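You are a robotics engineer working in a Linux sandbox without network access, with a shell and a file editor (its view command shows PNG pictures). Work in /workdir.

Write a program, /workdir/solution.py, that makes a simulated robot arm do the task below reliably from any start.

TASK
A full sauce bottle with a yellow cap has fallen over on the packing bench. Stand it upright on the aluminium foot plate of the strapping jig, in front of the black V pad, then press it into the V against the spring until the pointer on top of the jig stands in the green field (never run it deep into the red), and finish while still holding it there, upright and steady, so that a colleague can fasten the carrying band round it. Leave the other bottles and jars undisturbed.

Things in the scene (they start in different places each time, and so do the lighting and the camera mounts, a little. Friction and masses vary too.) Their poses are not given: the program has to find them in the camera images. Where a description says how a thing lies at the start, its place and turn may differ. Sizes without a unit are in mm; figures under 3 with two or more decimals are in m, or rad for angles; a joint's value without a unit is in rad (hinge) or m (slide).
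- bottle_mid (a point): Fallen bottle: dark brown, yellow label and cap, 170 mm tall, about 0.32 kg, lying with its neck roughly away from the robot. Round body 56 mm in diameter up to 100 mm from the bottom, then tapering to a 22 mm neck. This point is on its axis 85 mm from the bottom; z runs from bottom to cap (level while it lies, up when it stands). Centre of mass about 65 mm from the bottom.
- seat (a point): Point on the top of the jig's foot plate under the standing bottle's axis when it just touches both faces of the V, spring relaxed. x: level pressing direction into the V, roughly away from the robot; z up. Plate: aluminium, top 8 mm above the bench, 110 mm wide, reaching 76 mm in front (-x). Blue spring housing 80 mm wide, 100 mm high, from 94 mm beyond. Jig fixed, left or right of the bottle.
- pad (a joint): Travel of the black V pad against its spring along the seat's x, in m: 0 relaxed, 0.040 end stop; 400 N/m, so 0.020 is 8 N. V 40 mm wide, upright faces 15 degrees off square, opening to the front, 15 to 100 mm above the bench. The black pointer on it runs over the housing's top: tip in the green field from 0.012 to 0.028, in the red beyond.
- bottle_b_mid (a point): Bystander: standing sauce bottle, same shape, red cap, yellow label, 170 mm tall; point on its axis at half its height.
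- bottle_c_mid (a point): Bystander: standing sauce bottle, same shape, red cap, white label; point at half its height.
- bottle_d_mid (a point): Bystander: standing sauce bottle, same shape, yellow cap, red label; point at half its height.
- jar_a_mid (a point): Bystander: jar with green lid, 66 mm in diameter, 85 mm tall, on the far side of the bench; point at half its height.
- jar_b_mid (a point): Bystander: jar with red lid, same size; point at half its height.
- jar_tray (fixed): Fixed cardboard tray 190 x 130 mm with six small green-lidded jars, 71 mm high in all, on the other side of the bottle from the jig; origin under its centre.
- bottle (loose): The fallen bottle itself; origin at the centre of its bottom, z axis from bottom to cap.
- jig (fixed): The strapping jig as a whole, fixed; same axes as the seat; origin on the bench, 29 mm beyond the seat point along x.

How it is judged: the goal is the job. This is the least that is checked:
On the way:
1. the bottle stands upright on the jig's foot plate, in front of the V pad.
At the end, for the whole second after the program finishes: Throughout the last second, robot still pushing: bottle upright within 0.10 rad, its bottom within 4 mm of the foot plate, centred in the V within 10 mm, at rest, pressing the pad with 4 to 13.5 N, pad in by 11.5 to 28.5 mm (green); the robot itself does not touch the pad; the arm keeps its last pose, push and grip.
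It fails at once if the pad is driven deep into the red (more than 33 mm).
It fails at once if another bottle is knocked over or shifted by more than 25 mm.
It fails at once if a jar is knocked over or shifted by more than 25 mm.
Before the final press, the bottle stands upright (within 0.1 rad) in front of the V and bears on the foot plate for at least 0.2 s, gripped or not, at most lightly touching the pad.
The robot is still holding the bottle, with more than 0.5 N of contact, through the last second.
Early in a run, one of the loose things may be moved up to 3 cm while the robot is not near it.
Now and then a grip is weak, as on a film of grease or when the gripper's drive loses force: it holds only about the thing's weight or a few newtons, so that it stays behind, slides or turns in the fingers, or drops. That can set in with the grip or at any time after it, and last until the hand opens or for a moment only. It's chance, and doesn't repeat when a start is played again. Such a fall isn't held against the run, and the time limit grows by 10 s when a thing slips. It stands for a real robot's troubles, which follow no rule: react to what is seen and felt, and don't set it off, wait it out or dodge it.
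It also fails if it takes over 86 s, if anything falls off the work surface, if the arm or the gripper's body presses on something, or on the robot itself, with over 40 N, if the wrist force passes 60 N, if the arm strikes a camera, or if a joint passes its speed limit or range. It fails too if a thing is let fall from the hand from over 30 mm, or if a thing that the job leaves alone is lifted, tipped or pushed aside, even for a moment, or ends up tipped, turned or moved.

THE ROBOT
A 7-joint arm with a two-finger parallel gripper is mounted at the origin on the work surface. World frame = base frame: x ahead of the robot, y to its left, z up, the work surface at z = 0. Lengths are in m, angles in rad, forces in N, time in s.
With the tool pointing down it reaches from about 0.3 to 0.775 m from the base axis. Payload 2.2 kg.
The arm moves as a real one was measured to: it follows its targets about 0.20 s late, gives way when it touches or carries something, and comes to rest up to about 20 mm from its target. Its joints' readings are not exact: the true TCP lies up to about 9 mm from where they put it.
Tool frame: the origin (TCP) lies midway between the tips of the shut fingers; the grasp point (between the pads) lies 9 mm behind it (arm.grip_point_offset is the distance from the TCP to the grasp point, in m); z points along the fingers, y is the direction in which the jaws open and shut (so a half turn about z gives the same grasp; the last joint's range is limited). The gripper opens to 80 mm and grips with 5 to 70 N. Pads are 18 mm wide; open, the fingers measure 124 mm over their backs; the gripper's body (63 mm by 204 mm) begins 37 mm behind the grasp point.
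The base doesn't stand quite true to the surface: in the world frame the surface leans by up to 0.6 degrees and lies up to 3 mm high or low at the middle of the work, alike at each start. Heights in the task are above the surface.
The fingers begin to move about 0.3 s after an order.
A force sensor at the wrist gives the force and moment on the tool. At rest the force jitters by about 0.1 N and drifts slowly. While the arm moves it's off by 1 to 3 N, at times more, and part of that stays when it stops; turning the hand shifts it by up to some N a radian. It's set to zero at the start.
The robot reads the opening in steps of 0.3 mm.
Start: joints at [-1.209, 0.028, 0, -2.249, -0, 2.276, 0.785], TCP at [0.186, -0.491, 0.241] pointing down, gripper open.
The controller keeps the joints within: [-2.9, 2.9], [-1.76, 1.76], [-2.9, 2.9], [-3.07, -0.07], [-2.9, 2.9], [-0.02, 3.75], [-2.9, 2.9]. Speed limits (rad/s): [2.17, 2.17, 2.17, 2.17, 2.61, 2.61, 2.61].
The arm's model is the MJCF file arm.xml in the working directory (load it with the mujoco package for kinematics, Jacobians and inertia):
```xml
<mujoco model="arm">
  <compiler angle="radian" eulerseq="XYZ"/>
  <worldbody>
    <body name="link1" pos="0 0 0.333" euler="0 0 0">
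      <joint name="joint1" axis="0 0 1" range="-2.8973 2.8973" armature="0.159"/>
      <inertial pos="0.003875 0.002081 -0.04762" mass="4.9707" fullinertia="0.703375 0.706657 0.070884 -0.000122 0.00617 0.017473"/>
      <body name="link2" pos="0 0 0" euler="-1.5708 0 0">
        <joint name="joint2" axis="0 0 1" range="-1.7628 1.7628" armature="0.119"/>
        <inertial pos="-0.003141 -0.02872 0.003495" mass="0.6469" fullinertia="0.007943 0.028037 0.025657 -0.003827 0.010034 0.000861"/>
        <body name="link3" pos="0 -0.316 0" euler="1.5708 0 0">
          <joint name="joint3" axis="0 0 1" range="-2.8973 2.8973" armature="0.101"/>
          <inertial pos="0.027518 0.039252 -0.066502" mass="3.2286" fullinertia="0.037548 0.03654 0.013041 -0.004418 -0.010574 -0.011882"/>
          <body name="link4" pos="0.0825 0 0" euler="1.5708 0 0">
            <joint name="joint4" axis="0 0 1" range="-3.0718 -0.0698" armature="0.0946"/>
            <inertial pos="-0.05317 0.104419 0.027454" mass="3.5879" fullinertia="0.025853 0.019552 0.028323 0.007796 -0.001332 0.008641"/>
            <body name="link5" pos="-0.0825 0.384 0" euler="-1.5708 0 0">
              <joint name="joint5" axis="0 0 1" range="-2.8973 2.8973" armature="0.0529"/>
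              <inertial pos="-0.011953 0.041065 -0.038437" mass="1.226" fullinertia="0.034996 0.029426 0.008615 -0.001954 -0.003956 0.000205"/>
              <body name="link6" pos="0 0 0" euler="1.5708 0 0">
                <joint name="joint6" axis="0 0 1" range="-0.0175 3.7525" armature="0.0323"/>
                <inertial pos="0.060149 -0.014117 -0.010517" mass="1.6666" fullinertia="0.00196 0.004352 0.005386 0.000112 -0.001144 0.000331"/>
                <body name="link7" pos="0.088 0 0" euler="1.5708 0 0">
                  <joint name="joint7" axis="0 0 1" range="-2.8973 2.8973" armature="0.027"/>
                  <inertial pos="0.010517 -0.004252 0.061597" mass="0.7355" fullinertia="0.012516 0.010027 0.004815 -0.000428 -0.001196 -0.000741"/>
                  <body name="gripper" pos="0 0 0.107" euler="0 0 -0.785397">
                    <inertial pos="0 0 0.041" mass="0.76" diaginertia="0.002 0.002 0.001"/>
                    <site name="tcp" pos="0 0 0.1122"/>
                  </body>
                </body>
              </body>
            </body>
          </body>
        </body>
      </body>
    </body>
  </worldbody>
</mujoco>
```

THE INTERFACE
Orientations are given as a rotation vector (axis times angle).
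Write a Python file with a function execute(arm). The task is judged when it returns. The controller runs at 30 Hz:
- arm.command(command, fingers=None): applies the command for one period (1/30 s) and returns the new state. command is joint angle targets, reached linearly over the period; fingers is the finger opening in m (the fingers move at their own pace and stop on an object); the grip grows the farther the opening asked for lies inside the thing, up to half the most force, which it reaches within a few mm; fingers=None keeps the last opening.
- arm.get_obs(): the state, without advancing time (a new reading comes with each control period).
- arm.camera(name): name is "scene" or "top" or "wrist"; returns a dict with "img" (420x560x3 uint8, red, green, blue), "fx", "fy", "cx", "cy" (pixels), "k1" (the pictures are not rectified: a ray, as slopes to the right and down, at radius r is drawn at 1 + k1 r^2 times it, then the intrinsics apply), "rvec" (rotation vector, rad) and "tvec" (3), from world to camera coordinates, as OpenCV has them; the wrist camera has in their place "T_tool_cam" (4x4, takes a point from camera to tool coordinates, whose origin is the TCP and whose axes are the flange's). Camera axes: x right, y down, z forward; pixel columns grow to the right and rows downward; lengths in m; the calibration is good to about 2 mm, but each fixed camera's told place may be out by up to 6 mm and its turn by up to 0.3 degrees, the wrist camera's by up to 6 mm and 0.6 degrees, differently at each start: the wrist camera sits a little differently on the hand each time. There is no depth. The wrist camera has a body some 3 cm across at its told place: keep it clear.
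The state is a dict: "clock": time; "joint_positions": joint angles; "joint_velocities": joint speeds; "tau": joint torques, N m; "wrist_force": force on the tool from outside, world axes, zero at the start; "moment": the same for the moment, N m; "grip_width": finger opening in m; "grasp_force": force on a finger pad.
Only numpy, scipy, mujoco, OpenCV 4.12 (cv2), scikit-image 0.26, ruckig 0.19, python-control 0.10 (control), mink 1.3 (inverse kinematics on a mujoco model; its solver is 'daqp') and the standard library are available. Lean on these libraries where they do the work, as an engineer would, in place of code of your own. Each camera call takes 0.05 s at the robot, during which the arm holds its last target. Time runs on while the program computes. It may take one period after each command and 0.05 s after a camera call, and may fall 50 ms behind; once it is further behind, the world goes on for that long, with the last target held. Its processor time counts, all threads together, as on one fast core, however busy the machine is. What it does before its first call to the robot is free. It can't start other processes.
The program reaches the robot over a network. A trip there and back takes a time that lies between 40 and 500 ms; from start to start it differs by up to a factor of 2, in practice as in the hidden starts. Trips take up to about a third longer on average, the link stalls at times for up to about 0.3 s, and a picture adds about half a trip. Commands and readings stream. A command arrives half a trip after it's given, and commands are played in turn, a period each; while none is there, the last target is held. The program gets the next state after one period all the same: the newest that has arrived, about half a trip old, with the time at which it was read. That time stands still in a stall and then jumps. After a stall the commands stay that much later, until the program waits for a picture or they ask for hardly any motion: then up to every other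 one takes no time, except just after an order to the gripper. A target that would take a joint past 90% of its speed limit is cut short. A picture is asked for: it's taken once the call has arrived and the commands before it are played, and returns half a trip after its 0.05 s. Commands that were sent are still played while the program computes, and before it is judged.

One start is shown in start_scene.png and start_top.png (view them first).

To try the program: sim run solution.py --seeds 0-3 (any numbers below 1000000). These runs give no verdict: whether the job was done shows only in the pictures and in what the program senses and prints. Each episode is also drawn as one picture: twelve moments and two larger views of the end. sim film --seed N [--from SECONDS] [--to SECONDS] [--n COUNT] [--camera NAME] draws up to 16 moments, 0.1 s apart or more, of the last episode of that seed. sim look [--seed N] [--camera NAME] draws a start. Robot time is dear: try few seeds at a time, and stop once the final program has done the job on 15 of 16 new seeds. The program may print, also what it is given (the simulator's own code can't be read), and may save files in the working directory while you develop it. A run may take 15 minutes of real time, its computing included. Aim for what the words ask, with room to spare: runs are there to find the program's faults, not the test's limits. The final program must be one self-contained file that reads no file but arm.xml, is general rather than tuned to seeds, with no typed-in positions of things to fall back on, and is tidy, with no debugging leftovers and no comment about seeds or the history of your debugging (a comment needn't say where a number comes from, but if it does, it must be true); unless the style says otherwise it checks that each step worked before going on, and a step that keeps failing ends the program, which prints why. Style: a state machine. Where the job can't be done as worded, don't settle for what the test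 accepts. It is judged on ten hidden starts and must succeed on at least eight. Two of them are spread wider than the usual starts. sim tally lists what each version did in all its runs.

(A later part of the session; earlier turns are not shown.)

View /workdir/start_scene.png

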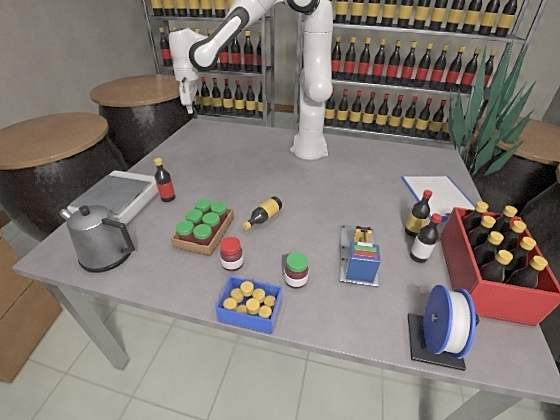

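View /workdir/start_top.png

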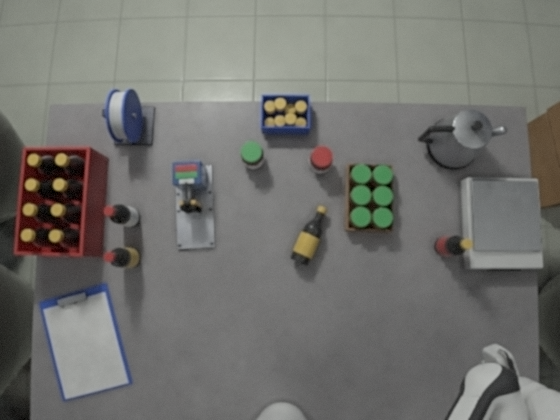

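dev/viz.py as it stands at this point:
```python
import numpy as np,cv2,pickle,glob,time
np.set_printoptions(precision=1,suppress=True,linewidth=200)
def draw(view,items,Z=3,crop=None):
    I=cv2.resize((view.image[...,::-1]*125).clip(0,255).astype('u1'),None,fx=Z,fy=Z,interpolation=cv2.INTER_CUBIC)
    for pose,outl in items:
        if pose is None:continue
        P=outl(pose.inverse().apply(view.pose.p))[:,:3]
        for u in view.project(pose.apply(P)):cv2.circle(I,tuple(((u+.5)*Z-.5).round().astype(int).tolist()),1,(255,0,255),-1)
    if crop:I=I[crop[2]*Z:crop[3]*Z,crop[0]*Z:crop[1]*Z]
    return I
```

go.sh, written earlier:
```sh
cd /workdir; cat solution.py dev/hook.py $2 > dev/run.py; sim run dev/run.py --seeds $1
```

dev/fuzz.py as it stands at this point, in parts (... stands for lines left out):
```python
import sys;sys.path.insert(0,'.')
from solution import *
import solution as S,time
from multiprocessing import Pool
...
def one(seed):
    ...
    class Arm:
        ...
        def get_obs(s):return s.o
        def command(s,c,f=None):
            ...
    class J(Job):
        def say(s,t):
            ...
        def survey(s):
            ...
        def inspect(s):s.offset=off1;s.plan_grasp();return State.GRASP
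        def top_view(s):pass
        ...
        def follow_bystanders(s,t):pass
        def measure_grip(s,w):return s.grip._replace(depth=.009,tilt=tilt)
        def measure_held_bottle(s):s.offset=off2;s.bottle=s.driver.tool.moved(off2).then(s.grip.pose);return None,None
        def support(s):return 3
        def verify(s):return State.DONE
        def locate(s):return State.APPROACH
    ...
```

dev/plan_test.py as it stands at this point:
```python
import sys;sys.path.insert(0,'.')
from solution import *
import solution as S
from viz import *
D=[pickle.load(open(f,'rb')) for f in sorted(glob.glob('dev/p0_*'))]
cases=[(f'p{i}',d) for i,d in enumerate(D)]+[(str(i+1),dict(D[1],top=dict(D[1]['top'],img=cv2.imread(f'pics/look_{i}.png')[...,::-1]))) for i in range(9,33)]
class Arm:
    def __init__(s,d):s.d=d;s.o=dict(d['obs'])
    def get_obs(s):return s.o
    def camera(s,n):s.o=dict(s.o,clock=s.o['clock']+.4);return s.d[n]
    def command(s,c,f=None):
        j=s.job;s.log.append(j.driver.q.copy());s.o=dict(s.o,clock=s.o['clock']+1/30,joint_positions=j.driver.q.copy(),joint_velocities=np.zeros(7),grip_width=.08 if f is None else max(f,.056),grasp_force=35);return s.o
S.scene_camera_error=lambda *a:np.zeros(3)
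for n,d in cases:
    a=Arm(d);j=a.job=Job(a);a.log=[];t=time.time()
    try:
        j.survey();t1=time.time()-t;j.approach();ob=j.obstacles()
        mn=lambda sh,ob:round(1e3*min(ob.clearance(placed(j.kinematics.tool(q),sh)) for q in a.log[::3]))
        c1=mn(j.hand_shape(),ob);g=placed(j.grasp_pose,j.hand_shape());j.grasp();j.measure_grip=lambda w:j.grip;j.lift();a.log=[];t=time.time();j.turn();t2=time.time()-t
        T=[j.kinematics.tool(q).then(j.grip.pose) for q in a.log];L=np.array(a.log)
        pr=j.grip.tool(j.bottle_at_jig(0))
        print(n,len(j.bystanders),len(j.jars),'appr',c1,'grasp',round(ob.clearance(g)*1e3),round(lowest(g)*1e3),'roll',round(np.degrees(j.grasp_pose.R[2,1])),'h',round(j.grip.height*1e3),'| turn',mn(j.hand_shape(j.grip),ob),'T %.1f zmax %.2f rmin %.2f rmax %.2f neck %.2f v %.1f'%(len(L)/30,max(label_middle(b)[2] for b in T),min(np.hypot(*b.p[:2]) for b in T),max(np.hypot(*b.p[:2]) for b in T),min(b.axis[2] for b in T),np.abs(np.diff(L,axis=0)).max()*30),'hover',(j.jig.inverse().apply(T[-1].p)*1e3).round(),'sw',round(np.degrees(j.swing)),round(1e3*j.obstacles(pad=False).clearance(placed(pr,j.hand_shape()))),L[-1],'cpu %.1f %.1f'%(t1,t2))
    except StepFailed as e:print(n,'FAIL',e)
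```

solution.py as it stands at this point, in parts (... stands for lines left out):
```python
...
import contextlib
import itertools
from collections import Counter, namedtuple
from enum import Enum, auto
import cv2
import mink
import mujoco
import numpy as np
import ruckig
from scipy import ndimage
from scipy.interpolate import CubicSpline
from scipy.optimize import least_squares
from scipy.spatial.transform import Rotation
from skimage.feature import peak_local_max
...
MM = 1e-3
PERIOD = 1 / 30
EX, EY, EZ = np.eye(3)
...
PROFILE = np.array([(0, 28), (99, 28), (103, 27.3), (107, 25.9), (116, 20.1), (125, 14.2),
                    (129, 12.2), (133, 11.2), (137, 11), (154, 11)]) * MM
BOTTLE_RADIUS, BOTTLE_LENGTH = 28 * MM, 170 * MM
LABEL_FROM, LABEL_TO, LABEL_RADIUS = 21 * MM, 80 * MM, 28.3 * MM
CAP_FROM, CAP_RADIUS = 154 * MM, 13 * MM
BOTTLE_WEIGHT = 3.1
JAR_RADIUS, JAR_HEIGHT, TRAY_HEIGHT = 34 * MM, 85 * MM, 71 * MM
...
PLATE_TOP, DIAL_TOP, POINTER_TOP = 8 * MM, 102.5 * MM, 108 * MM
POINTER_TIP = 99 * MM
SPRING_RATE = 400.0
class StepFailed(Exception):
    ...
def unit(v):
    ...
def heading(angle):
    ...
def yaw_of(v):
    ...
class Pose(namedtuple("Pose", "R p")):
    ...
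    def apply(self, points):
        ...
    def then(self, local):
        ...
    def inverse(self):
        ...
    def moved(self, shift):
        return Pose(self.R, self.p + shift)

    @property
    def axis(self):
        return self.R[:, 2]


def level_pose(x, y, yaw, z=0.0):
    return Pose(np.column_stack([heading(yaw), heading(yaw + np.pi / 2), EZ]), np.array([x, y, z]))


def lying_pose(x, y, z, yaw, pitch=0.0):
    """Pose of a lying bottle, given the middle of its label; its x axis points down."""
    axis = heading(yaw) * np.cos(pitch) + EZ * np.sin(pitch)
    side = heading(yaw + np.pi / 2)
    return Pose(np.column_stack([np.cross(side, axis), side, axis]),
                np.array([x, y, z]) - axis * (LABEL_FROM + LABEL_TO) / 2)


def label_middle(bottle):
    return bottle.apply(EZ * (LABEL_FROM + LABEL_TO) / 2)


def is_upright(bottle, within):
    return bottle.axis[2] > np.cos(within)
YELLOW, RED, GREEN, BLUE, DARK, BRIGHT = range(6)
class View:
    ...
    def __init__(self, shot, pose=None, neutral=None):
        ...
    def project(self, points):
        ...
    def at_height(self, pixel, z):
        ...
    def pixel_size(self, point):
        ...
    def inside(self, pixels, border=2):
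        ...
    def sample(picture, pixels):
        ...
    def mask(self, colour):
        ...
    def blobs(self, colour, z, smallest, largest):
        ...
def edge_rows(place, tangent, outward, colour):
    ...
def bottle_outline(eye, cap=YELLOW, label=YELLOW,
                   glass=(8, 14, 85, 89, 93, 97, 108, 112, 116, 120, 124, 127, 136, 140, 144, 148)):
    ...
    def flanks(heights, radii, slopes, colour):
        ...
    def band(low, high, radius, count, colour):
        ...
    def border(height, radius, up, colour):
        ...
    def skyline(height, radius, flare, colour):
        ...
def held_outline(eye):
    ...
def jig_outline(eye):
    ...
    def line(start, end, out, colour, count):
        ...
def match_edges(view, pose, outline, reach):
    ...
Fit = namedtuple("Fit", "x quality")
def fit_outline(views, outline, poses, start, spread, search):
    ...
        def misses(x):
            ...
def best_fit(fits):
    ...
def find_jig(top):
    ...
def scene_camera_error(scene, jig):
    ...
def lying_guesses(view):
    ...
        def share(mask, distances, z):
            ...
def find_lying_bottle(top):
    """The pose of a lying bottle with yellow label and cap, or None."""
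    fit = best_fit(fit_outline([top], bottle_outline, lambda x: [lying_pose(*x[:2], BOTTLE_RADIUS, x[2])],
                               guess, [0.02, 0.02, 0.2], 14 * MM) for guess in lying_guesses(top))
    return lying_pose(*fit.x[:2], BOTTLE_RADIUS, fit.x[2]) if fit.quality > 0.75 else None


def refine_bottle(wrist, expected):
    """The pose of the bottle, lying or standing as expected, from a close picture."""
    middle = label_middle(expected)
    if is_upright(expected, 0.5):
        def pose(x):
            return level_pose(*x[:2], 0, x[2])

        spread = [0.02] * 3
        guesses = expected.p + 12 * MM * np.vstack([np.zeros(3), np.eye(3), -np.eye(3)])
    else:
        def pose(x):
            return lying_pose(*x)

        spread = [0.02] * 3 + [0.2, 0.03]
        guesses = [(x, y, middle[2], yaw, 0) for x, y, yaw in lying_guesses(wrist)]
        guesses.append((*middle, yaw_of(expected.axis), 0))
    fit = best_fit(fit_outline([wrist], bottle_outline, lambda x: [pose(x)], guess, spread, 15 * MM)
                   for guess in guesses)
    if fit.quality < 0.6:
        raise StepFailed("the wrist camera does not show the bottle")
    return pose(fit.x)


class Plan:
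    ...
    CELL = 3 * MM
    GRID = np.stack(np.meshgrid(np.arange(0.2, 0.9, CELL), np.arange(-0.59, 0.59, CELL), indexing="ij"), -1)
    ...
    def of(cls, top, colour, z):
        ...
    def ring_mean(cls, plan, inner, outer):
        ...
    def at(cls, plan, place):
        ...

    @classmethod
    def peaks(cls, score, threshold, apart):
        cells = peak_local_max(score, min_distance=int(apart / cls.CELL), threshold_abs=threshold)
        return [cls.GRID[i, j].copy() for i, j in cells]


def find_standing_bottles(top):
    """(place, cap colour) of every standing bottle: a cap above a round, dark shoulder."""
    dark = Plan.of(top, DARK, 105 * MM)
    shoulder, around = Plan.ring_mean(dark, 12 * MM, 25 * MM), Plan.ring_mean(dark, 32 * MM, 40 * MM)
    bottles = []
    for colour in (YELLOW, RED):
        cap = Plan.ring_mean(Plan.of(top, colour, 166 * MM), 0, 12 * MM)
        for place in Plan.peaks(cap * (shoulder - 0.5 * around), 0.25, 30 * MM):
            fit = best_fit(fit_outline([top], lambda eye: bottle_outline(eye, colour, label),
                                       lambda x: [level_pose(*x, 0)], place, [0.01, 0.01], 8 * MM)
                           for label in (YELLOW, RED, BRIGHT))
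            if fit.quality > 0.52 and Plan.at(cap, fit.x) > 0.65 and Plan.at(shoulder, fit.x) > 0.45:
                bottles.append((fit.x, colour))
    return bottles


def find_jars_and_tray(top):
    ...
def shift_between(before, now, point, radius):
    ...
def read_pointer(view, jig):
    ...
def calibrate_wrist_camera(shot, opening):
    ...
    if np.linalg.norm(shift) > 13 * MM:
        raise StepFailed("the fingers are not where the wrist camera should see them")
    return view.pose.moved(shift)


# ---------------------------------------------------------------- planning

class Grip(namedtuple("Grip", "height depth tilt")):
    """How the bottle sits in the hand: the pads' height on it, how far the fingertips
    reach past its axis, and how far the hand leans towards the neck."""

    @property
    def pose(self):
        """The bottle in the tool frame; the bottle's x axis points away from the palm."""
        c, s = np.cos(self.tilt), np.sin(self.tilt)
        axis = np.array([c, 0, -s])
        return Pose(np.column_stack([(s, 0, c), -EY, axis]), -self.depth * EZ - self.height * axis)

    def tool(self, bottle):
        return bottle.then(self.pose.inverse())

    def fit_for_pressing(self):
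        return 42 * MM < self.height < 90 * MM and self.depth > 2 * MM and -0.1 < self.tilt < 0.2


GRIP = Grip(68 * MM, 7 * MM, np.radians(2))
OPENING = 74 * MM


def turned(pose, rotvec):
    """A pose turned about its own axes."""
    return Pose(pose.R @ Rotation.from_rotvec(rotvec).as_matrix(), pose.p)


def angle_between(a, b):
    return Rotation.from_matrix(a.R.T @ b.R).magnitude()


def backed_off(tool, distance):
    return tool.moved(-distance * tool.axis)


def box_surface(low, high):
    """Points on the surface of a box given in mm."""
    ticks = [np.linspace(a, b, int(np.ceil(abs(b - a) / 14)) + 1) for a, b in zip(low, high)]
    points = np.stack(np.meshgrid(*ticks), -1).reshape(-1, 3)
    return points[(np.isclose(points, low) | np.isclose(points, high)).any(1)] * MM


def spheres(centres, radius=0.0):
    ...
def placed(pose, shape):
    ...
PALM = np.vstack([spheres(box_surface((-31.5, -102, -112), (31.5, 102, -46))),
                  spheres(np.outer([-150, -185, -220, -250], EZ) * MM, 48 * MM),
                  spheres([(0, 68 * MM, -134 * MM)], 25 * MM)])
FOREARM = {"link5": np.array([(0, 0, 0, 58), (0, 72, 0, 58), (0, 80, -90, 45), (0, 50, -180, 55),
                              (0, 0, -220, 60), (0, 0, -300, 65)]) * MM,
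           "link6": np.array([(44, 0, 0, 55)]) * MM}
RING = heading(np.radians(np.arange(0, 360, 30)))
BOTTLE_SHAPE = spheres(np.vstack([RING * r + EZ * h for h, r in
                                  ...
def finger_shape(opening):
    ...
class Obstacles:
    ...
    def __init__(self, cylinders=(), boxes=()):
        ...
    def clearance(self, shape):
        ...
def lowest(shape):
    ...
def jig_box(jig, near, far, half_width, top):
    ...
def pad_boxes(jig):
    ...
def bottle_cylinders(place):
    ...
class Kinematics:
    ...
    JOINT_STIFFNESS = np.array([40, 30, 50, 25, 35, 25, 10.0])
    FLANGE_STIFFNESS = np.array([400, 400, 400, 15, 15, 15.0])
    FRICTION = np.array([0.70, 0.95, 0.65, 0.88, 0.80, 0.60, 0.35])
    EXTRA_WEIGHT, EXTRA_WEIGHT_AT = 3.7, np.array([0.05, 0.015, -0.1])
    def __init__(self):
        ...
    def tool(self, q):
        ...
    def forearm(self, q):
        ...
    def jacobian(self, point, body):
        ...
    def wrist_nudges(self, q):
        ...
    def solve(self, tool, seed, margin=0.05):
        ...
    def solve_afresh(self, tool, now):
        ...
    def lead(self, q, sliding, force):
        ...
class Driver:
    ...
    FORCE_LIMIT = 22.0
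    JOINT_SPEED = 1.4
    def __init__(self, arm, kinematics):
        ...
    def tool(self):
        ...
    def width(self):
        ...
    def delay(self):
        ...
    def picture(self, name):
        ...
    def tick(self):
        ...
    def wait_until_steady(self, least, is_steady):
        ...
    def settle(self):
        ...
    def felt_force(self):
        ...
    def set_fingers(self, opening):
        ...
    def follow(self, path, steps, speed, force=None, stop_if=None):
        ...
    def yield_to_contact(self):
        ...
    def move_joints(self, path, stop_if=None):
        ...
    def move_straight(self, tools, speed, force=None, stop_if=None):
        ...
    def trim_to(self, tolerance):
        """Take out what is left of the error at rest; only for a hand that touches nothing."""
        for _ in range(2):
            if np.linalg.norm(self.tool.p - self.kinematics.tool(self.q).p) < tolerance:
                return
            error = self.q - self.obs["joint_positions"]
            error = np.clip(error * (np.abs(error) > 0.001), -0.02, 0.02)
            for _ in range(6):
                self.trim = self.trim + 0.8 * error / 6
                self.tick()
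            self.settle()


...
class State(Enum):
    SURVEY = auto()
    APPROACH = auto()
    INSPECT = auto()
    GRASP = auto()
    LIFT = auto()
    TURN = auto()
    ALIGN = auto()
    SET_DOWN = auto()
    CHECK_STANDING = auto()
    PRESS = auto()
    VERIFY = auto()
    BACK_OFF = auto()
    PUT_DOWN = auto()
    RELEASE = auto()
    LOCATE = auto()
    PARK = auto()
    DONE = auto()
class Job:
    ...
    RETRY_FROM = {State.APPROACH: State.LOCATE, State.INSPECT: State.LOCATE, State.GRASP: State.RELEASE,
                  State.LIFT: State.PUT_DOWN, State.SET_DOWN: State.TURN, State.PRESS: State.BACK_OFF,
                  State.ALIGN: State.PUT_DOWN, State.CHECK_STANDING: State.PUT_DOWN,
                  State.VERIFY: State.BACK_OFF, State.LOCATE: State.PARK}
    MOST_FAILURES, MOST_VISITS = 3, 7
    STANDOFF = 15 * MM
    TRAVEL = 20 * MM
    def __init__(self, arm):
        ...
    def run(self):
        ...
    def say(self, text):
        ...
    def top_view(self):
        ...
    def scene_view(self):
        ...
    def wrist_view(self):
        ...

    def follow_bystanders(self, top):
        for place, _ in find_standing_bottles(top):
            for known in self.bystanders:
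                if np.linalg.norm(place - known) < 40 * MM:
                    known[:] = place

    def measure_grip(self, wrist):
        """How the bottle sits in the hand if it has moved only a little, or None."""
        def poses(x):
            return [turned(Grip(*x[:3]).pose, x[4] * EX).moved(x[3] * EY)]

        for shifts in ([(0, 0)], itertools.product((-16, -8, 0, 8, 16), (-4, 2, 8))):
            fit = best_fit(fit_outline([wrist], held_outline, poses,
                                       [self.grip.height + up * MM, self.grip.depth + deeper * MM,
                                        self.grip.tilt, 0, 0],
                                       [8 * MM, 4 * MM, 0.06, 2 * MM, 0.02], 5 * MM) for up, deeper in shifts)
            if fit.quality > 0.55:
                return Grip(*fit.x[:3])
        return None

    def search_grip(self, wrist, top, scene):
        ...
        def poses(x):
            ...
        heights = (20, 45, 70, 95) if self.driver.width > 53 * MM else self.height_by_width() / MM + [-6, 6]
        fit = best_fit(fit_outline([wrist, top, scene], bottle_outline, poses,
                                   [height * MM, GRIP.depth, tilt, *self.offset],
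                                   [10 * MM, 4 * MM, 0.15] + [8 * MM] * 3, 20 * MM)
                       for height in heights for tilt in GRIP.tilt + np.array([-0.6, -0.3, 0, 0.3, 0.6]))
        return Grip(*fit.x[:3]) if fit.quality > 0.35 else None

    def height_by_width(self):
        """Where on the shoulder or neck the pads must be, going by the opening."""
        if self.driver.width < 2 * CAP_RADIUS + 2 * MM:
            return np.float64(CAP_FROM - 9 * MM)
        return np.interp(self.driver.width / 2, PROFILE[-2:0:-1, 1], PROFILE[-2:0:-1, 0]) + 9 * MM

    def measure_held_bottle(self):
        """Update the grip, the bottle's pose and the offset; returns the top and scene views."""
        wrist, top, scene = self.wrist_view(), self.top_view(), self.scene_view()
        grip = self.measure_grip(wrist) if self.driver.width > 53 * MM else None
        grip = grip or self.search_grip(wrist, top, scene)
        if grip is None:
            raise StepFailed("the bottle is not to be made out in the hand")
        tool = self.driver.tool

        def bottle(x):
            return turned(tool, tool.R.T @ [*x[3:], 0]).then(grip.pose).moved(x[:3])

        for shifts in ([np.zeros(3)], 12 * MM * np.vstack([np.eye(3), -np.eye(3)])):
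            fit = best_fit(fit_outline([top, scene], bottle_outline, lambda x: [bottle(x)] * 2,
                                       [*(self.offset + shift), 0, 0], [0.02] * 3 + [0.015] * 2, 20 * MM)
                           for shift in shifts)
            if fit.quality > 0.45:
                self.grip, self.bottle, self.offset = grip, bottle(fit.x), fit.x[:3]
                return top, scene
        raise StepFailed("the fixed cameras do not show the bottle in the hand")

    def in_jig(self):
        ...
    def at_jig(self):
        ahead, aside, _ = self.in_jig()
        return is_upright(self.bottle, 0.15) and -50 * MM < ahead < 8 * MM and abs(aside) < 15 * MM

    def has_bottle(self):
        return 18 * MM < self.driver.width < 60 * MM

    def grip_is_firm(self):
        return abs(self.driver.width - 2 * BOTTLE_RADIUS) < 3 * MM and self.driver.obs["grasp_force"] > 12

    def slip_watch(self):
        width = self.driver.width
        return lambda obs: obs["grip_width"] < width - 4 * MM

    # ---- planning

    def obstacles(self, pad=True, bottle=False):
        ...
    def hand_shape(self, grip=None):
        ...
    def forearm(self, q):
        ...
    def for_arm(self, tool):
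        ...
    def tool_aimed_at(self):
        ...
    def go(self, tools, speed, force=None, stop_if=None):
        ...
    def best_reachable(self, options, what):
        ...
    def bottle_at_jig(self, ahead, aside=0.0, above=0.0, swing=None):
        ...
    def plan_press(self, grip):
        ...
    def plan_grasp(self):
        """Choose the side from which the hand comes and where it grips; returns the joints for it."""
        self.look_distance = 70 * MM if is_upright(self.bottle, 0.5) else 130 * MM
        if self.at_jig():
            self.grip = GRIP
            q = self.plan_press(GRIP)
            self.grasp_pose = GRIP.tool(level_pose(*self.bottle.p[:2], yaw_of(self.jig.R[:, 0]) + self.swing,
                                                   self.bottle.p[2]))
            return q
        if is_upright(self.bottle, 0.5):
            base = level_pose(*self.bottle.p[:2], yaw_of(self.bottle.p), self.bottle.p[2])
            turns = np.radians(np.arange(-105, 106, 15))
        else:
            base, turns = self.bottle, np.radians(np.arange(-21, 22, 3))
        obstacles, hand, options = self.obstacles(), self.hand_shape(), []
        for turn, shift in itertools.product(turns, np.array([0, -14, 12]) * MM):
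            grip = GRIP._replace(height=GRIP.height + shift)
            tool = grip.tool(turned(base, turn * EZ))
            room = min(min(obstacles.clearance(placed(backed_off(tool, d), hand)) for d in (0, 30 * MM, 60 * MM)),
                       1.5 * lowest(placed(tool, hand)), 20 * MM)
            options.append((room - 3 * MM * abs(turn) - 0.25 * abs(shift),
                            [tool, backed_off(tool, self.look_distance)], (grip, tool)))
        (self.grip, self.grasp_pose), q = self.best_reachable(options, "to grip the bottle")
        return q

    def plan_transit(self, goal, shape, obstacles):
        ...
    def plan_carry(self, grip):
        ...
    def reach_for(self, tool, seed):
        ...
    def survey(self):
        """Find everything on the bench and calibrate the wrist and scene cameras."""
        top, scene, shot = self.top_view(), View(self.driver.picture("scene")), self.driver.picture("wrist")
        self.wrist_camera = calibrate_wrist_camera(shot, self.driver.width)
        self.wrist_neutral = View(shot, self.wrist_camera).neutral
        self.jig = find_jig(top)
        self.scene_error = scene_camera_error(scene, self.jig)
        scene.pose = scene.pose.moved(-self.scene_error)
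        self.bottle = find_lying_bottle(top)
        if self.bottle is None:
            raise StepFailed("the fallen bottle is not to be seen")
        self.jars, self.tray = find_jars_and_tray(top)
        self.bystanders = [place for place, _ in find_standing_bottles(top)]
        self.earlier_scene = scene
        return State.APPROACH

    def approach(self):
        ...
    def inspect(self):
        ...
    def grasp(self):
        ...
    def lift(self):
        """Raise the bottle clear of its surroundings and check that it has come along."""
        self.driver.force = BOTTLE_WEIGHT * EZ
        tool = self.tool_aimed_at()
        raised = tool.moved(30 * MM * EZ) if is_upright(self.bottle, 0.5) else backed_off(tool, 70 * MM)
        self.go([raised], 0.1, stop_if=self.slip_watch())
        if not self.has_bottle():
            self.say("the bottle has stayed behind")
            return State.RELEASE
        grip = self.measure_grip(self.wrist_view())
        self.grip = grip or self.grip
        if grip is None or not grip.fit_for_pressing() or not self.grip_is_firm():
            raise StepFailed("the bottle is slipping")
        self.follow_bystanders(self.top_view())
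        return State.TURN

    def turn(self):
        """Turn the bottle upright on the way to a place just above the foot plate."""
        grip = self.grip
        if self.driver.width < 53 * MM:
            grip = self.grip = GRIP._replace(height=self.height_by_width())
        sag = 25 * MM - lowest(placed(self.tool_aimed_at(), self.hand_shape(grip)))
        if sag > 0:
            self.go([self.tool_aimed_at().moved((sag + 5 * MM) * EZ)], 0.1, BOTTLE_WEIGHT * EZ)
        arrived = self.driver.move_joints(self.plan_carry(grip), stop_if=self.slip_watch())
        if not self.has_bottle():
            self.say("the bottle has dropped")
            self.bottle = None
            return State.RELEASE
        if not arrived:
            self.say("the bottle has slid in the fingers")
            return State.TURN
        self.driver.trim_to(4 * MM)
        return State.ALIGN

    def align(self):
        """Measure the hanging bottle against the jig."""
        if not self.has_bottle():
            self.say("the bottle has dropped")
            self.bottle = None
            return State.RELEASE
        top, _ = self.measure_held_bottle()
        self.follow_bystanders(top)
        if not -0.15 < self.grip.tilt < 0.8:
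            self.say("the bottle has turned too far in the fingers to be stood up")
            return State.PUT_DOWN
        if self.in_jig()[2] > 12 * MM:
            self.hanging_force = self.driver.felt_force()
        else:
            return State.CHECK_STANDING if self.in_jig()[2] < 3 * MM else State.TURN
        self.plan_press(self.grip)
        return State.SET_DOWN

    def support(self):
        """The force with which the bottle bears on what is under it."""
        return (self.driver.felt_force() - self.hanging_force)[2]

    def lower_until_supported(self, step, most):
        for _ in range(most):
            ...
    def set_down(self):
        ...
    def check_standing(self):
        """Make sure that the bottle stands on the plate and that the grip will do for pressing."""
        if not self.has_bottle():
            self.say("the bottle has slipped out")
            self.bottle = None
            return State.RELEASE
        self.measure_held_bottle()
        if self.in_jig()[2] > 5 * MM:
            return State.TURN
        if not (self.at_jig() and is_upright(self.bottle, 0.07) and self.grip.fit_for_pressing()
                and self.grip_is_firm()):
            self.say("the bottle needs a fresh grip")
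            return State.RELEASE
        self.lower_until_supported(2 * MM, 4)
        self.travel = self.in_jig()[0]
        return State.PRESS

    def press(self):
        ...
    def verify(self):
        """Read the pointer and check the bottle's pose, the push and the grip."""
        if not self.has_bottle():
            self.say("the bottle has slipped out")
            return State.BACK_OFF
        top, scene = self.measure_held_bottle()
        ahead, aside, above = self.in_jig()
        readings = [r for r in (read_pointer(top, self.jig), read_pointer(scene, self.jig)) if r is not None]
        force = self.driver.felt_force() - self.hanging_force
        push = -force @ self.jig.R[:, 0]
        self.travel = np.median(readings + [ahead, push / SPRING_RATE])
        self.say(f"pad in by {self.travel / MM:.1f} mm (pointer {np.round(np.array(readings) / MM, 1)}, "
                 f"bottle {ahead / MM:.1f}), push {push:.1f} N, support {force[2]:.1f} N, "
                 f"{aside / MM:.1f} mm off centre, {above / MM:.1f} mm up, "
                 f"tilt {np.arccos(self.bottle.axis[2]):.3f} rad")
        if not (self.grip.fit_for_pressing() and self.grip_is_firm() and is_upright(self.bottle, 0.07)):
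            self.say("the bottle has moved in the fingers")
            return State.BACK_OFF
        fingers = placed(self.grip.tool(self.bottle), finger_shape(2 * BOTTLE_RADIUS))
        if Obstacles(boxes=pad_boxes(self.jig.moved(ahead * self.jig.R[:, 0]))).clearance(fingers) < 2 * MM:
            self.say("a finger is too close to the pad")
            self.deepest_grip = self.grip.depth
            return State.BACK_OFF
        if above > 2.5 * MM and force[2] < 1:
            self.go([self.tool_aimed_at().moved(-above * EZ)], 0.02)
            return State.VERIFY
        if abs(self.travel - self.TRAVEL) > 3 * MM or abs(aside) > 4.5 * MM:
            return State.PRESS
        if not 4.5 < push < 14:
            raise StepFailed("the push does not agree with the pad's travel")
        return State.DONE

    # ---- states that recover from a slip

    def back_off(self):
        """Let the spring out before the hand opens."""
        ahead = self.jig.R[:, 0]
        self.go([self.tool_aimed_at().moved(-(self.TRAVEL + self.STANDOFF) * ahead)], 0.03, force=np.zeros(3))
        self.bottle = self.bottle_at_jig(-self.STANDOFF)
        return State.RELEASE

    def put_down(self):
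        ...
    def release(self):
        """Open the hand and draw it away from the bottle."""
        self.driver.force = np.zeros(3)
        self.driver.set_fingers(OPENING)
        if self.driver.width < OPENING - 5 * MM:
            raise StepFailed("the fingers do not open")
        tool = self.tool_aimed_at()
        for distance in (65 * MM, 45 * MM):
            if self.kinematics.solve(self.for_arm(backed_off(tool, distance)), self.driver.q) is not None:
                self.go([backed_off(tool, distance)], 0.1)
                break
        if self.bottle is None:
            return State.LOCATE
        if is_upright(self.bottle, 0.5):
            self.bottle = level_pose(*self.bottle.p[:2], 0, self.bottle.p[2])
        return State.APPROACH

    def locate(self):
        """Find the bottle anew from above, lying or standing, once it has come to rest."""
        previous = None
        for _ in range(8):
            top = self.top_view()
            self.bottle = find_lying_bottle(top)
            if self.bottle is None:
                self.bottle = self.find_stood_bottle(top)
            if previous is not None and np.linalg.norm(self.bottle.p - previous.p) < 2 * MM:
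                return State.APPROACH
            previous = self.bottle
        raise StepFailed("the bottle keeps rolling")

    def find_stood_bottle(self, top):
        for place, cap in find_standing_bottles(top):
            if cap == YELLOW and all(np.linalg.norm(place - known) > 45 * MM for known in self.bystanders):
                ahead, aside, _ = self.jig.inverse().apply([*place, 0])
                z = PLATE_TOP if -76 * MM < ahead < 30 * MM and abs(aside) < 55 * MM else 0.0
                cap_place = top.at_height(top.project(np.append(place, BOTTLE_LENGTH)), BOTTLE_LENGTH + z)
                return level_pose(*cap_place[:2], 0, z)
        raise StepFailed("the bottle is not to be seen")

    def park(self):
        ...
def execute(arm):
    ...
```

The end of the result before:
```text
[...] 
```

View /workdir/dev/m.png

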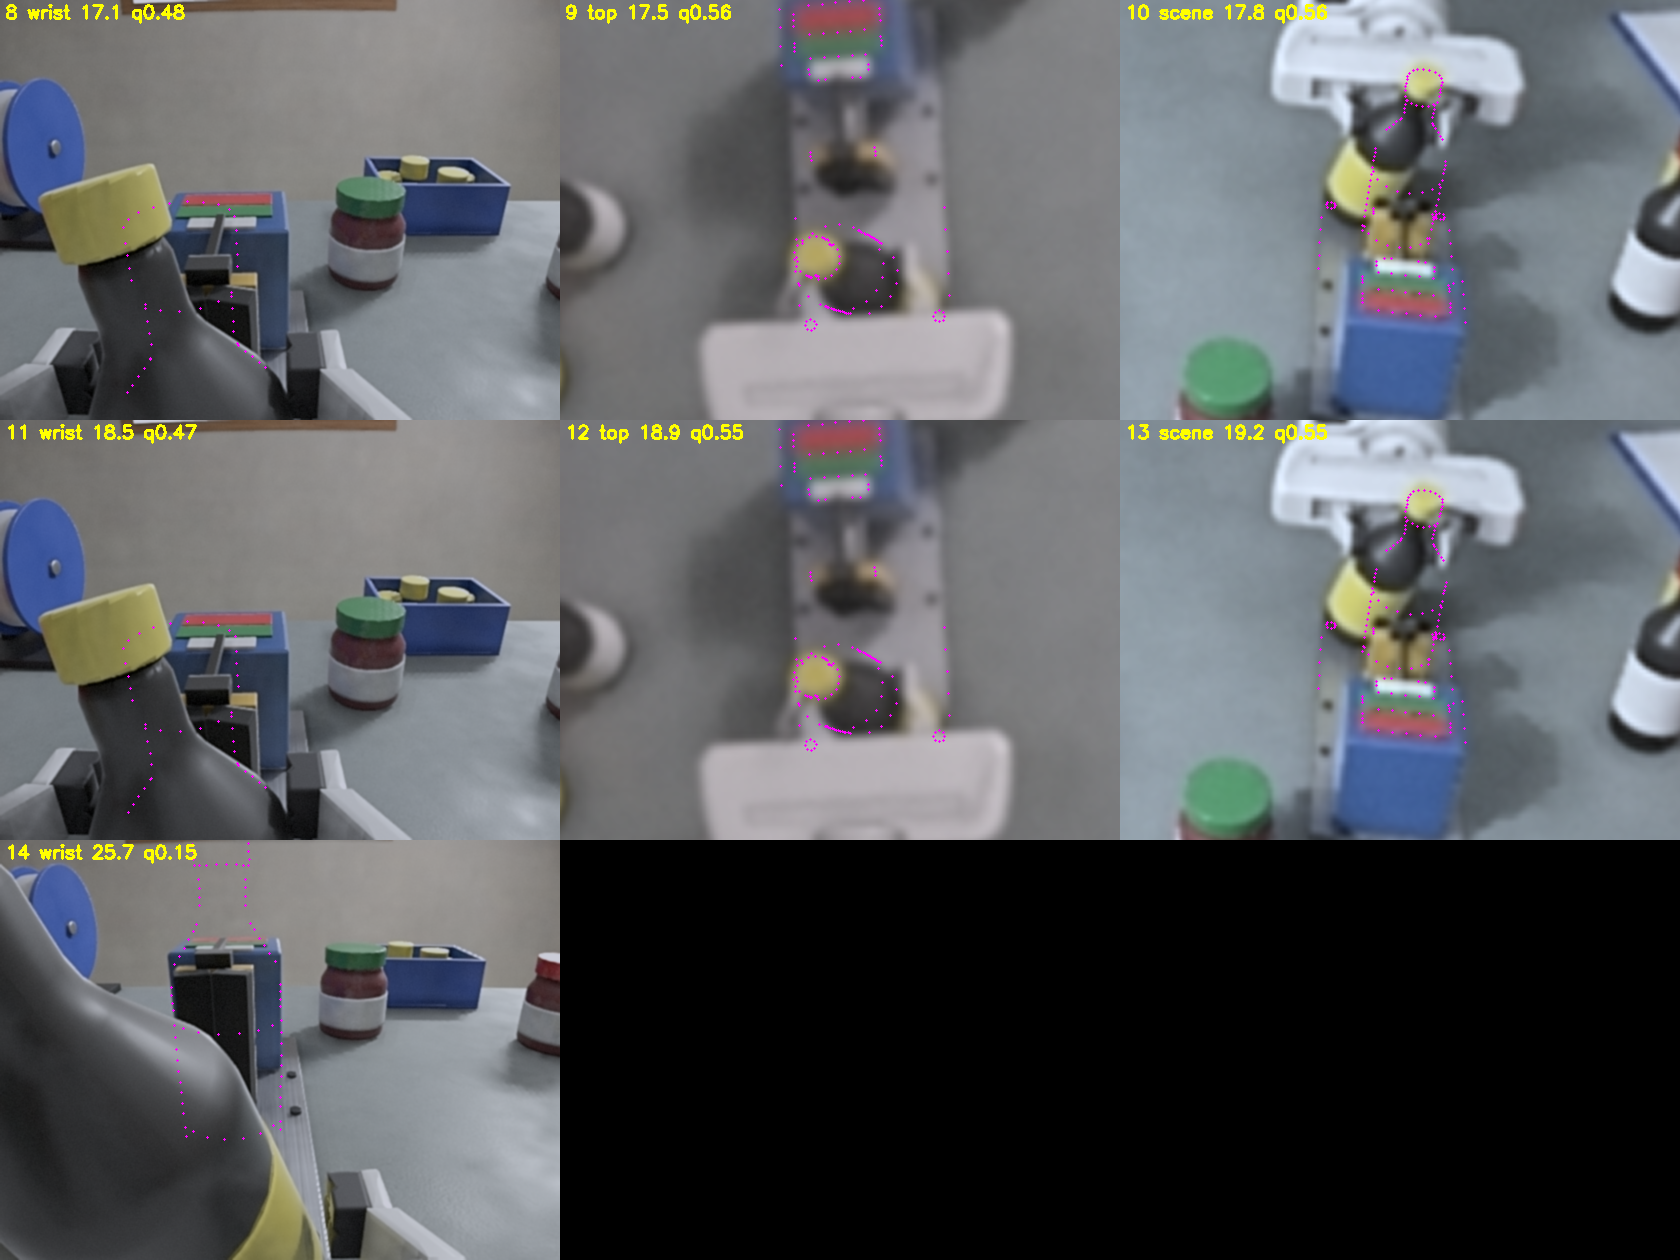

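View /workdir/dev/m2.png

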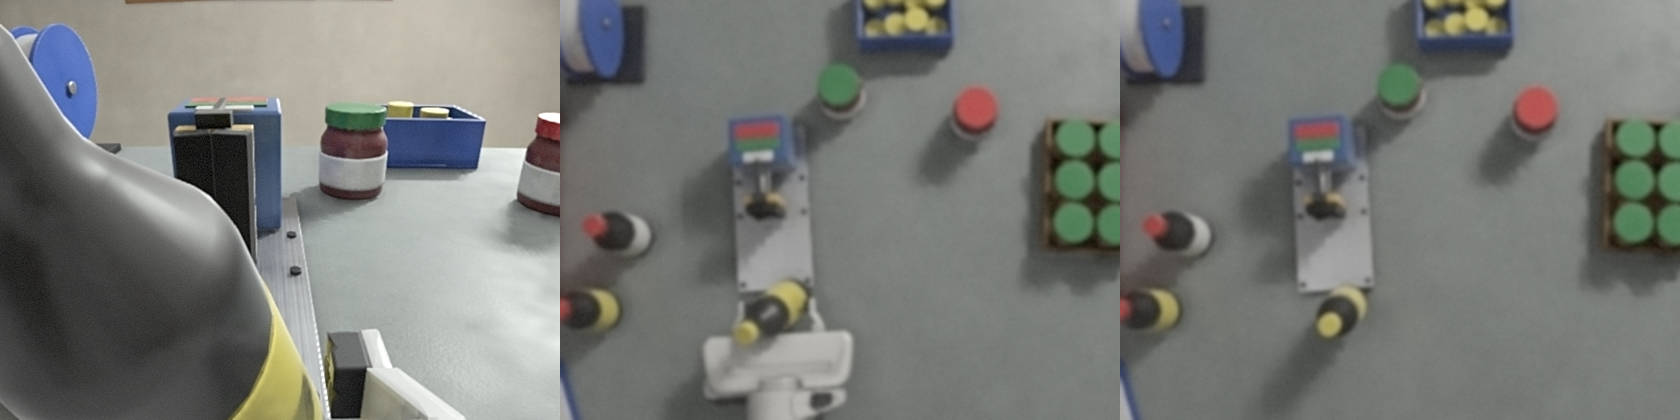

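```bash
cd /workdir; cat > dev/ed.py <<'E'
s=open('solution.py').read()
def R(a,b):
    global s
    assert s.count(a)==1,(s.count(a),a);s=s.replace(a,b)
def B(a,b,new):
    global s
    i=s.index(a);j=s.index(b,i);s=s[:i]+new+s[j:]
B('class Grip(','    def tool(self, bottle)','''class Grip(namedtuple("Grip", "height depth tilt side lean", defaults=(0.0, 0.0))):
    """How the bottle sits in the hand: the pads' height on it, how far the fingertips reach past
    its axis, how far the hand tilts towards the neck, and its shift and lean towards one finger."""

    @property
    def pose(self):
        """The bottle in the tool frame; the bottle's x axis points away from the palm."""
        c, s = np.cos(self.tilt), np.sin(self.tilt)
        at_pads = Pose(np.column_stack([(s, 0, c), -EY, (c, 0, -s)]), np.array([0, self.side, -self.depth]))
        return backed_off(turned(at_pads, self.lean * EX), self.height)

''')
B('def turned(','def box_surface','')
R("def level_pose(",'''def turned(pose, rotvec):
    """A pose turned about its own axes."""
    return Pose(pose.R @ Rotation.from_rotvec(rotvec).as_matrix(), pose.p)


def backed_off(pose, distance):
    return pose.moved(-distance * pose.axis)


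def angle_between(a, b):
    return Rotation.from_matrix(a.R.T @ b.R).magnitude()


def level_pose(''')
R("def label_middle(",'''def standing_pose(x, y, z, lean_x=0.0, lean_y=0.0):
    """Pose of a bottle that stands, perhaps askew, given the top of its cap."""
    return backed_off(turned(level_pose(x, y, 0.0, z), [lean_x, lean_y, 0]), BOTTLE_LENGTH)


def label_middle(''')
B("    middle = label_middle(expected)\n","    if fit.quality < 0.6:",'''    if is_upright(expected, 0.5):
        pose, spread = standing_pose, [0.02] * 3 + [0.03] * 2
        cap, lean = expected.apply(BOTTLE_LENGTH * EZ), (-expected.axis[1], expected.axis[0])
        guesses = [(*(cap + 12 * MM * shift), *lean) for shift in (np.zeros(3), *np.eye(3), *-np.eye(3))]
    else:
        pose, spread = lying_pose, [0.02] * 3 + [0.2, 0.03]
        middle = label_middle(expected)
        guesses = [(x, y, middle[2], yaw, 0) for x, y, yaw in lying_guesses(wrist)]
        guesses.append((*middle, yaw_of(expected.axis), 0))
    fit = best_fit(fit_outline([wrist], bottle_outline, lambda x: [pose(*x)], guess, spread, 15 * MM)
                   for guess in guesses)
''')
R("    return pose(fit.x)\n","    return pose(*fit.x)\n")
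R("def refine_bottle(",'''def find_stood_bottle(top, scene, others):
    """The pose of a standing bottle with yellow label and cap, within reach and not one of the others, or None."""
    caps = [cap for cap in top.blobs(YELLOW, BOTTLE_LENGTH, 2e-4, 12e-4)
            if np.hypot(*cap[:2]) < 0.73 and all(np.linalg.norm(cap[:2] - place) > 40 * MM for place in others)]
    fit = best_fit(fit_outline([top, scene], bottle_outline, lambda x: [standing_pose(*x)] * 2,
                               [*cap, *lean], [0.015] * 3 + [0.15] * 2, 20 * MM)
                   for cap in caps for lean in 0.2 * np.array([(0, 0), (1, 0), (-1, 0), (0, 1), (0, -1)]))
    return standing_pose(*fit.x) if fit.quality > 0.58 else None


def refine_bottle(''')
B("    def measure_grip(self","    def height_by_width",'''    def measure_grip(self, wrist, expected):
        """How the bottle sits in the hand if that is close to what is expected, or None."""
        for shifts in ([(0, 0)], itertools.product((-16, -8, 0, 8, 16), (-4, 2, 8))):
            fit = best_fit(fit_outline([wrist], held_outline, lambda x: [Grip(*x).pose],
                                       np.add(expected, [up * MM, deeper * MM, 0, 0, 0]),
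                                       [8 * MM, 4 * MM, 0.06, 2 * MM, 0.03], 5 * MM) for up, deeper in shifts)
            if fit.quality > 0.65:
                return Grip(*fit.x)
        return None

    def search_grip(self, wrist, top, scene):
        """How the bottle sits in the hand after a large slip, from all three cameras, or None."""
        tool = self.driver.tool

        def poses(x):
            in_hand = Grip(*x[:5]).pose
            return [in_hand] + [tool.then(in_hand).moved(x[5:])] * 2

        if self.holds_body():
            heights, leans = np.array([20, 45, 70, 100]) * MM, (0,)
        else:
            heights, leans = (self.height_by_width(),), (-0.35, 0, 0.35)
        starts = itertools.product(heights, GRIP.tilt + np.array([-0.6, -0.3, 0, 0.3, 0.6]), leans)
        fit = best_fit(fit_outline([wrist, top, scene], bottle_outline, poses,
                                   [height, GRIP.depth, tilt, 0, lean, *self.offset],
                                   [12 * MM, 5 * MM, 0.2, 4 * MM, 0.15] + [8 * MM] * 3, 20 * MM)
                       for height, tilt, lean in starts)
        if fit.quality < 0.5:
            return None
        return self.measure_grip(wrist, Grip(*fit.x[:5])) or Grip(*fit.x[:5])

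''')
R("return np.float64(CAP_FROM - 9 * MM)","return NECK_GRIP.height")
R("OPENING = 74 * MM","NECK_GRIP = GRIP._replace(height=CAP_FROM - 9 * MM)  # where a bottle that slides down is caught\nOPENING = 74 * MM")
R("""        grip = self.measure_grip(wrist) if self.driver.width > 53 * MM else None
        grip = grip or self.search_grip(wrist, top, scene)
""","""        grip = self.measure_grip(wrist, self.grip) or self.search_grip(wrist, top, scene)
""")
R("self.measure_grip(self.wrist_view())","self.measure_grip(self.wrist_view(), self.grip)")
B("    def grip_is_firm","    def slip_watch",'''    def holds_body(self):
        return abs(self.driver.width - 2 * BOTTLE_RADIUS) < 3 * MM

    def grip_is_firm(self):
        return self.holds_body() and self.driver.obs["grasp_force"] > 12

''')
R("""        width = self.driver.width
        return lambda obs: obs["grip_width"] < width - 4 * MM""","""        \"\"\"A test of whether the fingers have closed in since now.\"\"\"
        width = self.driver.width
        return lambda obs: obs["grip_width"] < width - 2.5 * MM""")
B("        grip = self.grip\n        if self.driver.width < 53","    def align(self",'''        if not self.holds_body():
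            self.grip = NECK_GRIP
        sag = 30 * MM - lowest(placed(self.tool_aimed_at(), self.hand_shape(self.grip)))
        self.driver.force = BOTTLE_WEIGHT * EZ
        if sag > 0:
            self.go([self.tool_aimed_at().moved((sag + 10 * MM) * EZ)], 0.1)
        slipped = self.slip_watch()
        if self.has_bottle():
            self.driver.move_joints(self.plan_carry(self.grip), stop_if=slipped)
        if not self.has_bottle():
            return self.lost("the bottle has dropped")
        if slipped(self.driver.obs):
            self.say("the bottle has slid in the fingers")
            return State.TURN
        self.driver.trim_to(4 * MM)
        return State.ALIGN

''')
B('''        if not self.has_bottle():
            self.say("the bottle has dropped")''',"    def support(",'''        if not self.has_bottle():
            return self.lost("the bottle has dropped")
        top, _ = self.measure_held_bottle()
        self.follow_bystanders(top)
        if self.in_jig()[2] < 3 * MM and is_upright(self.bottle, 0.1):
            return State.CHECK_STANDING
        if lowest(placed(self.bottle, BOTTLE_SHAPE)) < PLATE_TOP + 10 * MM:
            return State.TURN
        if not (-0.5 < self.grip.tilt < 0.8 and abs(self.grip.lean) < 0.5):
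            raise StepFailed("the bottle has turned too far in the fingers to be stood up")
        self.hanging_force = self.driver.felt_force()
        self.plan_press(self.grip)
        return State.SET_DOWN

''')
R('''            self.say("the bottle has slipped out")
            self.bottle = None
            return State.RELEASE
        self.measure_held_bottle()
        if self.in_jig()[2] > 5 * MM:
''','''            return self.lost("the bottle has slipped out")
        self.measure_held_bottle()
        if self.in_jig()[2] > 6 * MM or not is_upright(self.bottle, 0.2):
''')
R('''    def back_off(self):''','''    def lost(self, why):
        self.say(why)
        self.bottle = None
        return State.RELEASE

    def back_off(self):''')
R("            self.bottle = level_pose(*self.bottle.p[:2], 0, self.bottle.p[2])","            self.bottle = standing_pose(*(self.bottle.p + BOTTLE_LENGTH * EZ))")
B("            self.bottle = find_lying_bottle(top)\n            if self.bottle is None:\n                self.bottle = self.find","            if previous is not None",'''            self.bottle = find_lying_bottle(top) or find_stood_bottle(top, self.scene_view(), self.bystanders)
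            if self.bottle is None:
                raise StepFailed("the bottle is not to be seen")
''')
R("np.linalg.norm(self.bottle.p - previous.p) < 2 * MM","np.linalg.norm(label_middle(self.bottle) - label_middle(previous)) < 3 * MM")
B("    def find_stood_bottle(self","    def park(","")
R("            base = level_pose(*self.bottle.p[:2], yaw_of(self.bottle.p), self.bottle.p[2])","            base = turned(self.bottle, (yaw_of(self.bottle.p) - yaw_of(self.bottle.R[:, 0])) * EZ)")
R("""        for _ in range(2):
            if np.linalg.norm(self.tool.p - self.kinematics.tool(self.q).p) < tolerance:
                return""","""        for _ in range(2):
            if np.linalg.norm(self.tool.p - self.kinematics.tool(self.q).p) < tolerance:
                return""")
R("""        self.driver.force = np.zeros(3)
        self.driver.set_fingers(OPENING)""","""        self.driver.force, self.driver.trim = np.zeros(3), np.zeros(7)
        self.driver.set_fingers(OPENING)""")
R("""(place, cap colour) of every standing""","""The place of every standing""")
R("bottles.append((fit.x, colour))","bottles.append(fit.x)")
R("for place, _ in find_standing_bottles(top):","for place in find_standing_bottles(top):")
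R("[place for place, _ in find_standing_bottles(top)]","find_standing_bottles(top)")
open('solution.py','w').write(s)
E
python dev/ed.py; sed -i 's/def measure_grip(s,w)/def measure_grip(s,w,e)/' dev/fuzz.py; sed -i 's/lambda w:j.grip/lambda w,e:j.grip/' dev/plan_test.py; sed -i 's/def _m(s,w)/def _m(s,w,e)/;s/_mg(s,w)/_mg(s,w,e)/' dev/inj_put.py
cat > dev/t17.py <<'E'
import sys;sys.path.insert(0,'.')
from solution import *
import solution as S
from viz import *
bf=S.best_fit
def b2(f):
    r=bf(f);print(round(r.quality,2),end=' ');return r
for fn,idx in(('dev/r_562_200.pkl',(8,11)),('dev/r_534_-237.pkl',(8,11,15))):
    P=pickle.load(open(fn,'rb'))['P']
    class Arm:
        i=0
        def get_obs(s):return P[max(s.i-1,0)][2]
        def camera(s,n):s.i+=1;return P[s.i-1][1]
    S.best_fit=bf;a=Arm();j=Job(a);j.survey();S.best_fit=b2
    for i in idx:
        a.i=i;t=time.time();t_,s_=j.measure_held_bottle();print(np.array(j.grip)*1e3,j.in_jig()*1e3,j.bottle.axis*1e3,time.time()-t)
        b=find_stood_bottle(t_,s_,j.bystanders);print(b and (b.p-j.bottle.p)*1e3,b and b.axis*1e3)
    if '562' in fn:
        top=View(P[16][1]);print([c*1e3 for c in top.blobs(YELLOW, BOTTLE_LENGTH, 2e-4, 12e-4) if np.hypot(*c[:2])<.73])
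E
python dev/t17.py;  sh dev/go.sh 30 dev/inj_neck.py| cut -c1-220
```

```text
0.0 0.21 0.74 0.95 0.68 [ 113.2   15.4 -158.7   -4.2 -261.6] [-64.7 -34.9   7.7] [182.5 269.7 945.5] 1.2084734439849854
0.7 [-1.8 -0.3 -1.9] [191.9 266.7 944.5]
0.94 0.69 [ 113.3   15.3 -156.4   -4.3 -260.1] [-64.9 -35.    6.1] [182.4 267.5 946.1] 0.16325902938842773
0.7 [-1.9 -0.5 -0.3] [195.2 268.9 943.2]
[array([ 633.2, -240.7,  170. ]), array([ 578. , -236.7,  170. ]), array([ 535.1, -467.1,  170. ]), array([465.8, 141.6, 170. ]), array([435.1, 175.5, 170. ])]
0.13 0.27 0.73 0.9 0.7 [106.9  15.7  14.4  -0.7 -42.8] [-43.6  -9.2   2.3] [ 40.2  34.9 998.6] 1.977928876876831
0.72 [ 2.3  4.2 -0.4] [ 22.2   4.3 999.7]
0.9 0.7 [106.9  15.8  13.2  -0.7 -42.9] [-43.8  -9.2   2.4] [ 41.9  34.7 998.5] 0.1373608112335205
0.72 [ 2.6  3.9 -0.4] [ 21.5   5.9 999.8]
0.0 0.19 0.77 1.0 0.73 [66.2  7.4 52.7 -0.9 -9.9] [-38.5  -4.6   2.2] [ -6.7  13.3 999.9] 1.1775176525115967
0.73 [-6.7 -2.2 -0.9] [ 37.7  27.7 998.9]
seed 30: ran (39.83 s, 1.72 s of it while the program computed)
  peaks (forces smoothed over 0.04 s; joint_speed as a share of its limit): {'wrist_N': 6.83, 'joint_speed': 0.67}
  printed:
      0.0 s  SURVEY
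      0.9 s  APPROACH  | grip [68.0, 7.0, 34.9, 0.0, 0.0] off [0.0, 0.0, 0.0] err [-0.0, -0.0, -0.0] F [0.1, -0.1, 0.0] w 80.5 gf 0 Q [0.37, 0.18, 0.32, 0.31]
      3.5 s  INSPECT  | grip [68.0, 7.0, 34.9, 0.0, 0.0] off [0.0, 0.0, 0.0] err [1.3, 0.1, -0.3] F [-0.2, -0.8, 0.1] w 74.0 gf 0 Q []
      4.7 s  GRASP  | grip [68.0, 7.0, 34.9, 0.0, 0.0] off [-8.4, 5.1, -0.8] err [1.4, 0.1, -0.3] F [-0.3, -0.8, -0.0] w 74.0 gf 0 Q [0.33, 0.31, 0.94, 0.94]
      8.3 s  LIFT  | grip [68.0, 7.0, 34.9, 0.0, 0.0] off [-8.4, 5.1, -0.8] err [1.1, -0.5, 0.4] F [-0.3, -0.7, -0.2] w 55.5 gf 35 Q []
     10.9 s  TURN  | grip [69.4, 9.6, 67.4, -0.7, 6.7] off [-8.4, 5.1, -0.8] err [-0.1, -0.2, 0.9] F [-0.1, -0.8, -3.0] w 55.5 gf 35 Q [0.45, 0.2, 0.35, 0.32]
     15.2 s  the bottle has slid in the fingers
     15.2 s  TURN  | grip [69.4, 9.6, 67.4, -0.7, 6.7] off [-8.4, 5.1, -0.8] err [5.0, -2.8, 14.0] F [0.0, -2.4, 3.0] w 51.1 gf 34 jig [-84.6, -308.6, 20.6] sw 0 Q []
     18.1 s  ALIGN  | grip [145.0, 7.0, 34.9, 0.0, 0.0] off [-8.4, 5.1, -0.8] err [-0.4, -1.3, -2.2] F [0.3, -0.9, -4.1] w 51.1 gf 33 jig [-84.6, -308.6, 20.6] sw 0 Q []
     20.1 s  SET_DOWN  | grip [113.9, 17.0, -43.6, -4.3, -265.9] off [-8.0, -2.5, -8.9] err [-0.3, -1.3, -1.9] F [0.2, -0.9, -4.1] w 51.1 gf 33 jig [-59.4, -33.4, 63.7] sw 0 Q [0.33, 0.21, 0.35, 0.34]
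     23.8 s  CHECK_STANDING  | grip [113.9, 17.0, -43.6, -4.3, -265.9] off [-8.0, -2.5, -8.9] err [-0.6, -1.1, -0.4] F [-0.4, -1.1, -0.3] w 51.1 gf 34 jig [-59.4, -33.4, 63.7] sw 0 Q []
     24.9 s  the bottle needs a fresh grip
     24.9 s  RELEASE  | grip [114.2, 15.7, -76.2, -4.8, -261.7] off [-8.7, -2.5, -9.3] err [-0.6, -1.1, -0.4] F [-0.4, -1.1, -0.5] w 51.1 gf 34 jig [-18.7, 0.0, -0.9] sw 0 Q [0.96, 0.72]
     27.6 s  APPROACH  | grip [114.2, 15.7, -76.2, -4.8, -261.7] off [-8.7, -2.5, -9.3] err [-1.2, -1.1, -2.2] F [0.3, -0.6, -1.0] w 74.0 gf 0 jig [-18.7, 0.0, -0.9] sw 0 Q []
     29.1 s  INSPECT  | grip [68.0, 7.0, 34.9, 0.0, 0.0] off [-8.7, -2.5, -9.3] err [0.1, -0.7, -2.3] F [0.3, -0.8, -1.0] w 74.0 gf 0 jig [-18.7, 0.0, -0.9] sw 0 Q []
     29.4 s  GRASP  | grip [68.0, 7.0, 34.9, 0.0, 0.0] off [-12.8, -6.5, -9.9] err [0.2, -0.7, -2.3] F [0.2, -0.8, -1.1] w 74.0 gf 0 jig [-17.8, -0.3, -0.9] sw 0 Q [0.95, 0.95, 0.95, 0.95]
     32.4 s  CHECK_STANDING  | grip [68.0, 7.0, 34.9, 0.0, 0.0] off [-12.8, -6.5, -9.9] err [0.1, -1.2, -1.4] F [-0.1, -0.8, -0.8] w 55.2 gf 35 jig [-17.8, -0.3, -0.9] sw 0 Q []
     33.6 s  PRESS  | grip [67.0, 8.4, 87.7, -1.0, 2.8] off [-6.5, -2.7, -7.6] err [0.1, -1.2, -1.4] F [-0.0, -0.7, -0.7] w 55.2 gf 35 jig [-9.5, 3.2, 1.4] sw 0 Q [0.99, 0.68]
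     37.1 s  VERIFY  | grip [67.0, 8.4, 87.7, -1.0, 2.8] off [-6.5, -2.7, -7.6] err [2.5, -1.4, -0.9] F [-6.6, -1.1, -1.4] w 55.2 gf 35 jig [-9.5, 3.2, 1.4] sw 0 Q []
     38.3 s  pad in by 18.2 mm (pointer [14.5 19. ], bottle 23.3), push 7.0 N, support 2.7 N, -0.0 mm off centre, 1.4 mm up, tilt 0.050 rad
     38.3 s  done: the bottle is held in the V with the pointer in the green field grip [67.0, 8.5, 86.2, -1.1, 4.4] Q [0.99, 0.68]
    dev/r_562_200.pkl delay 0.4142857142857143
seed 30 drawn, picture: /workdir/pics/film_25_30.png
1 run
```

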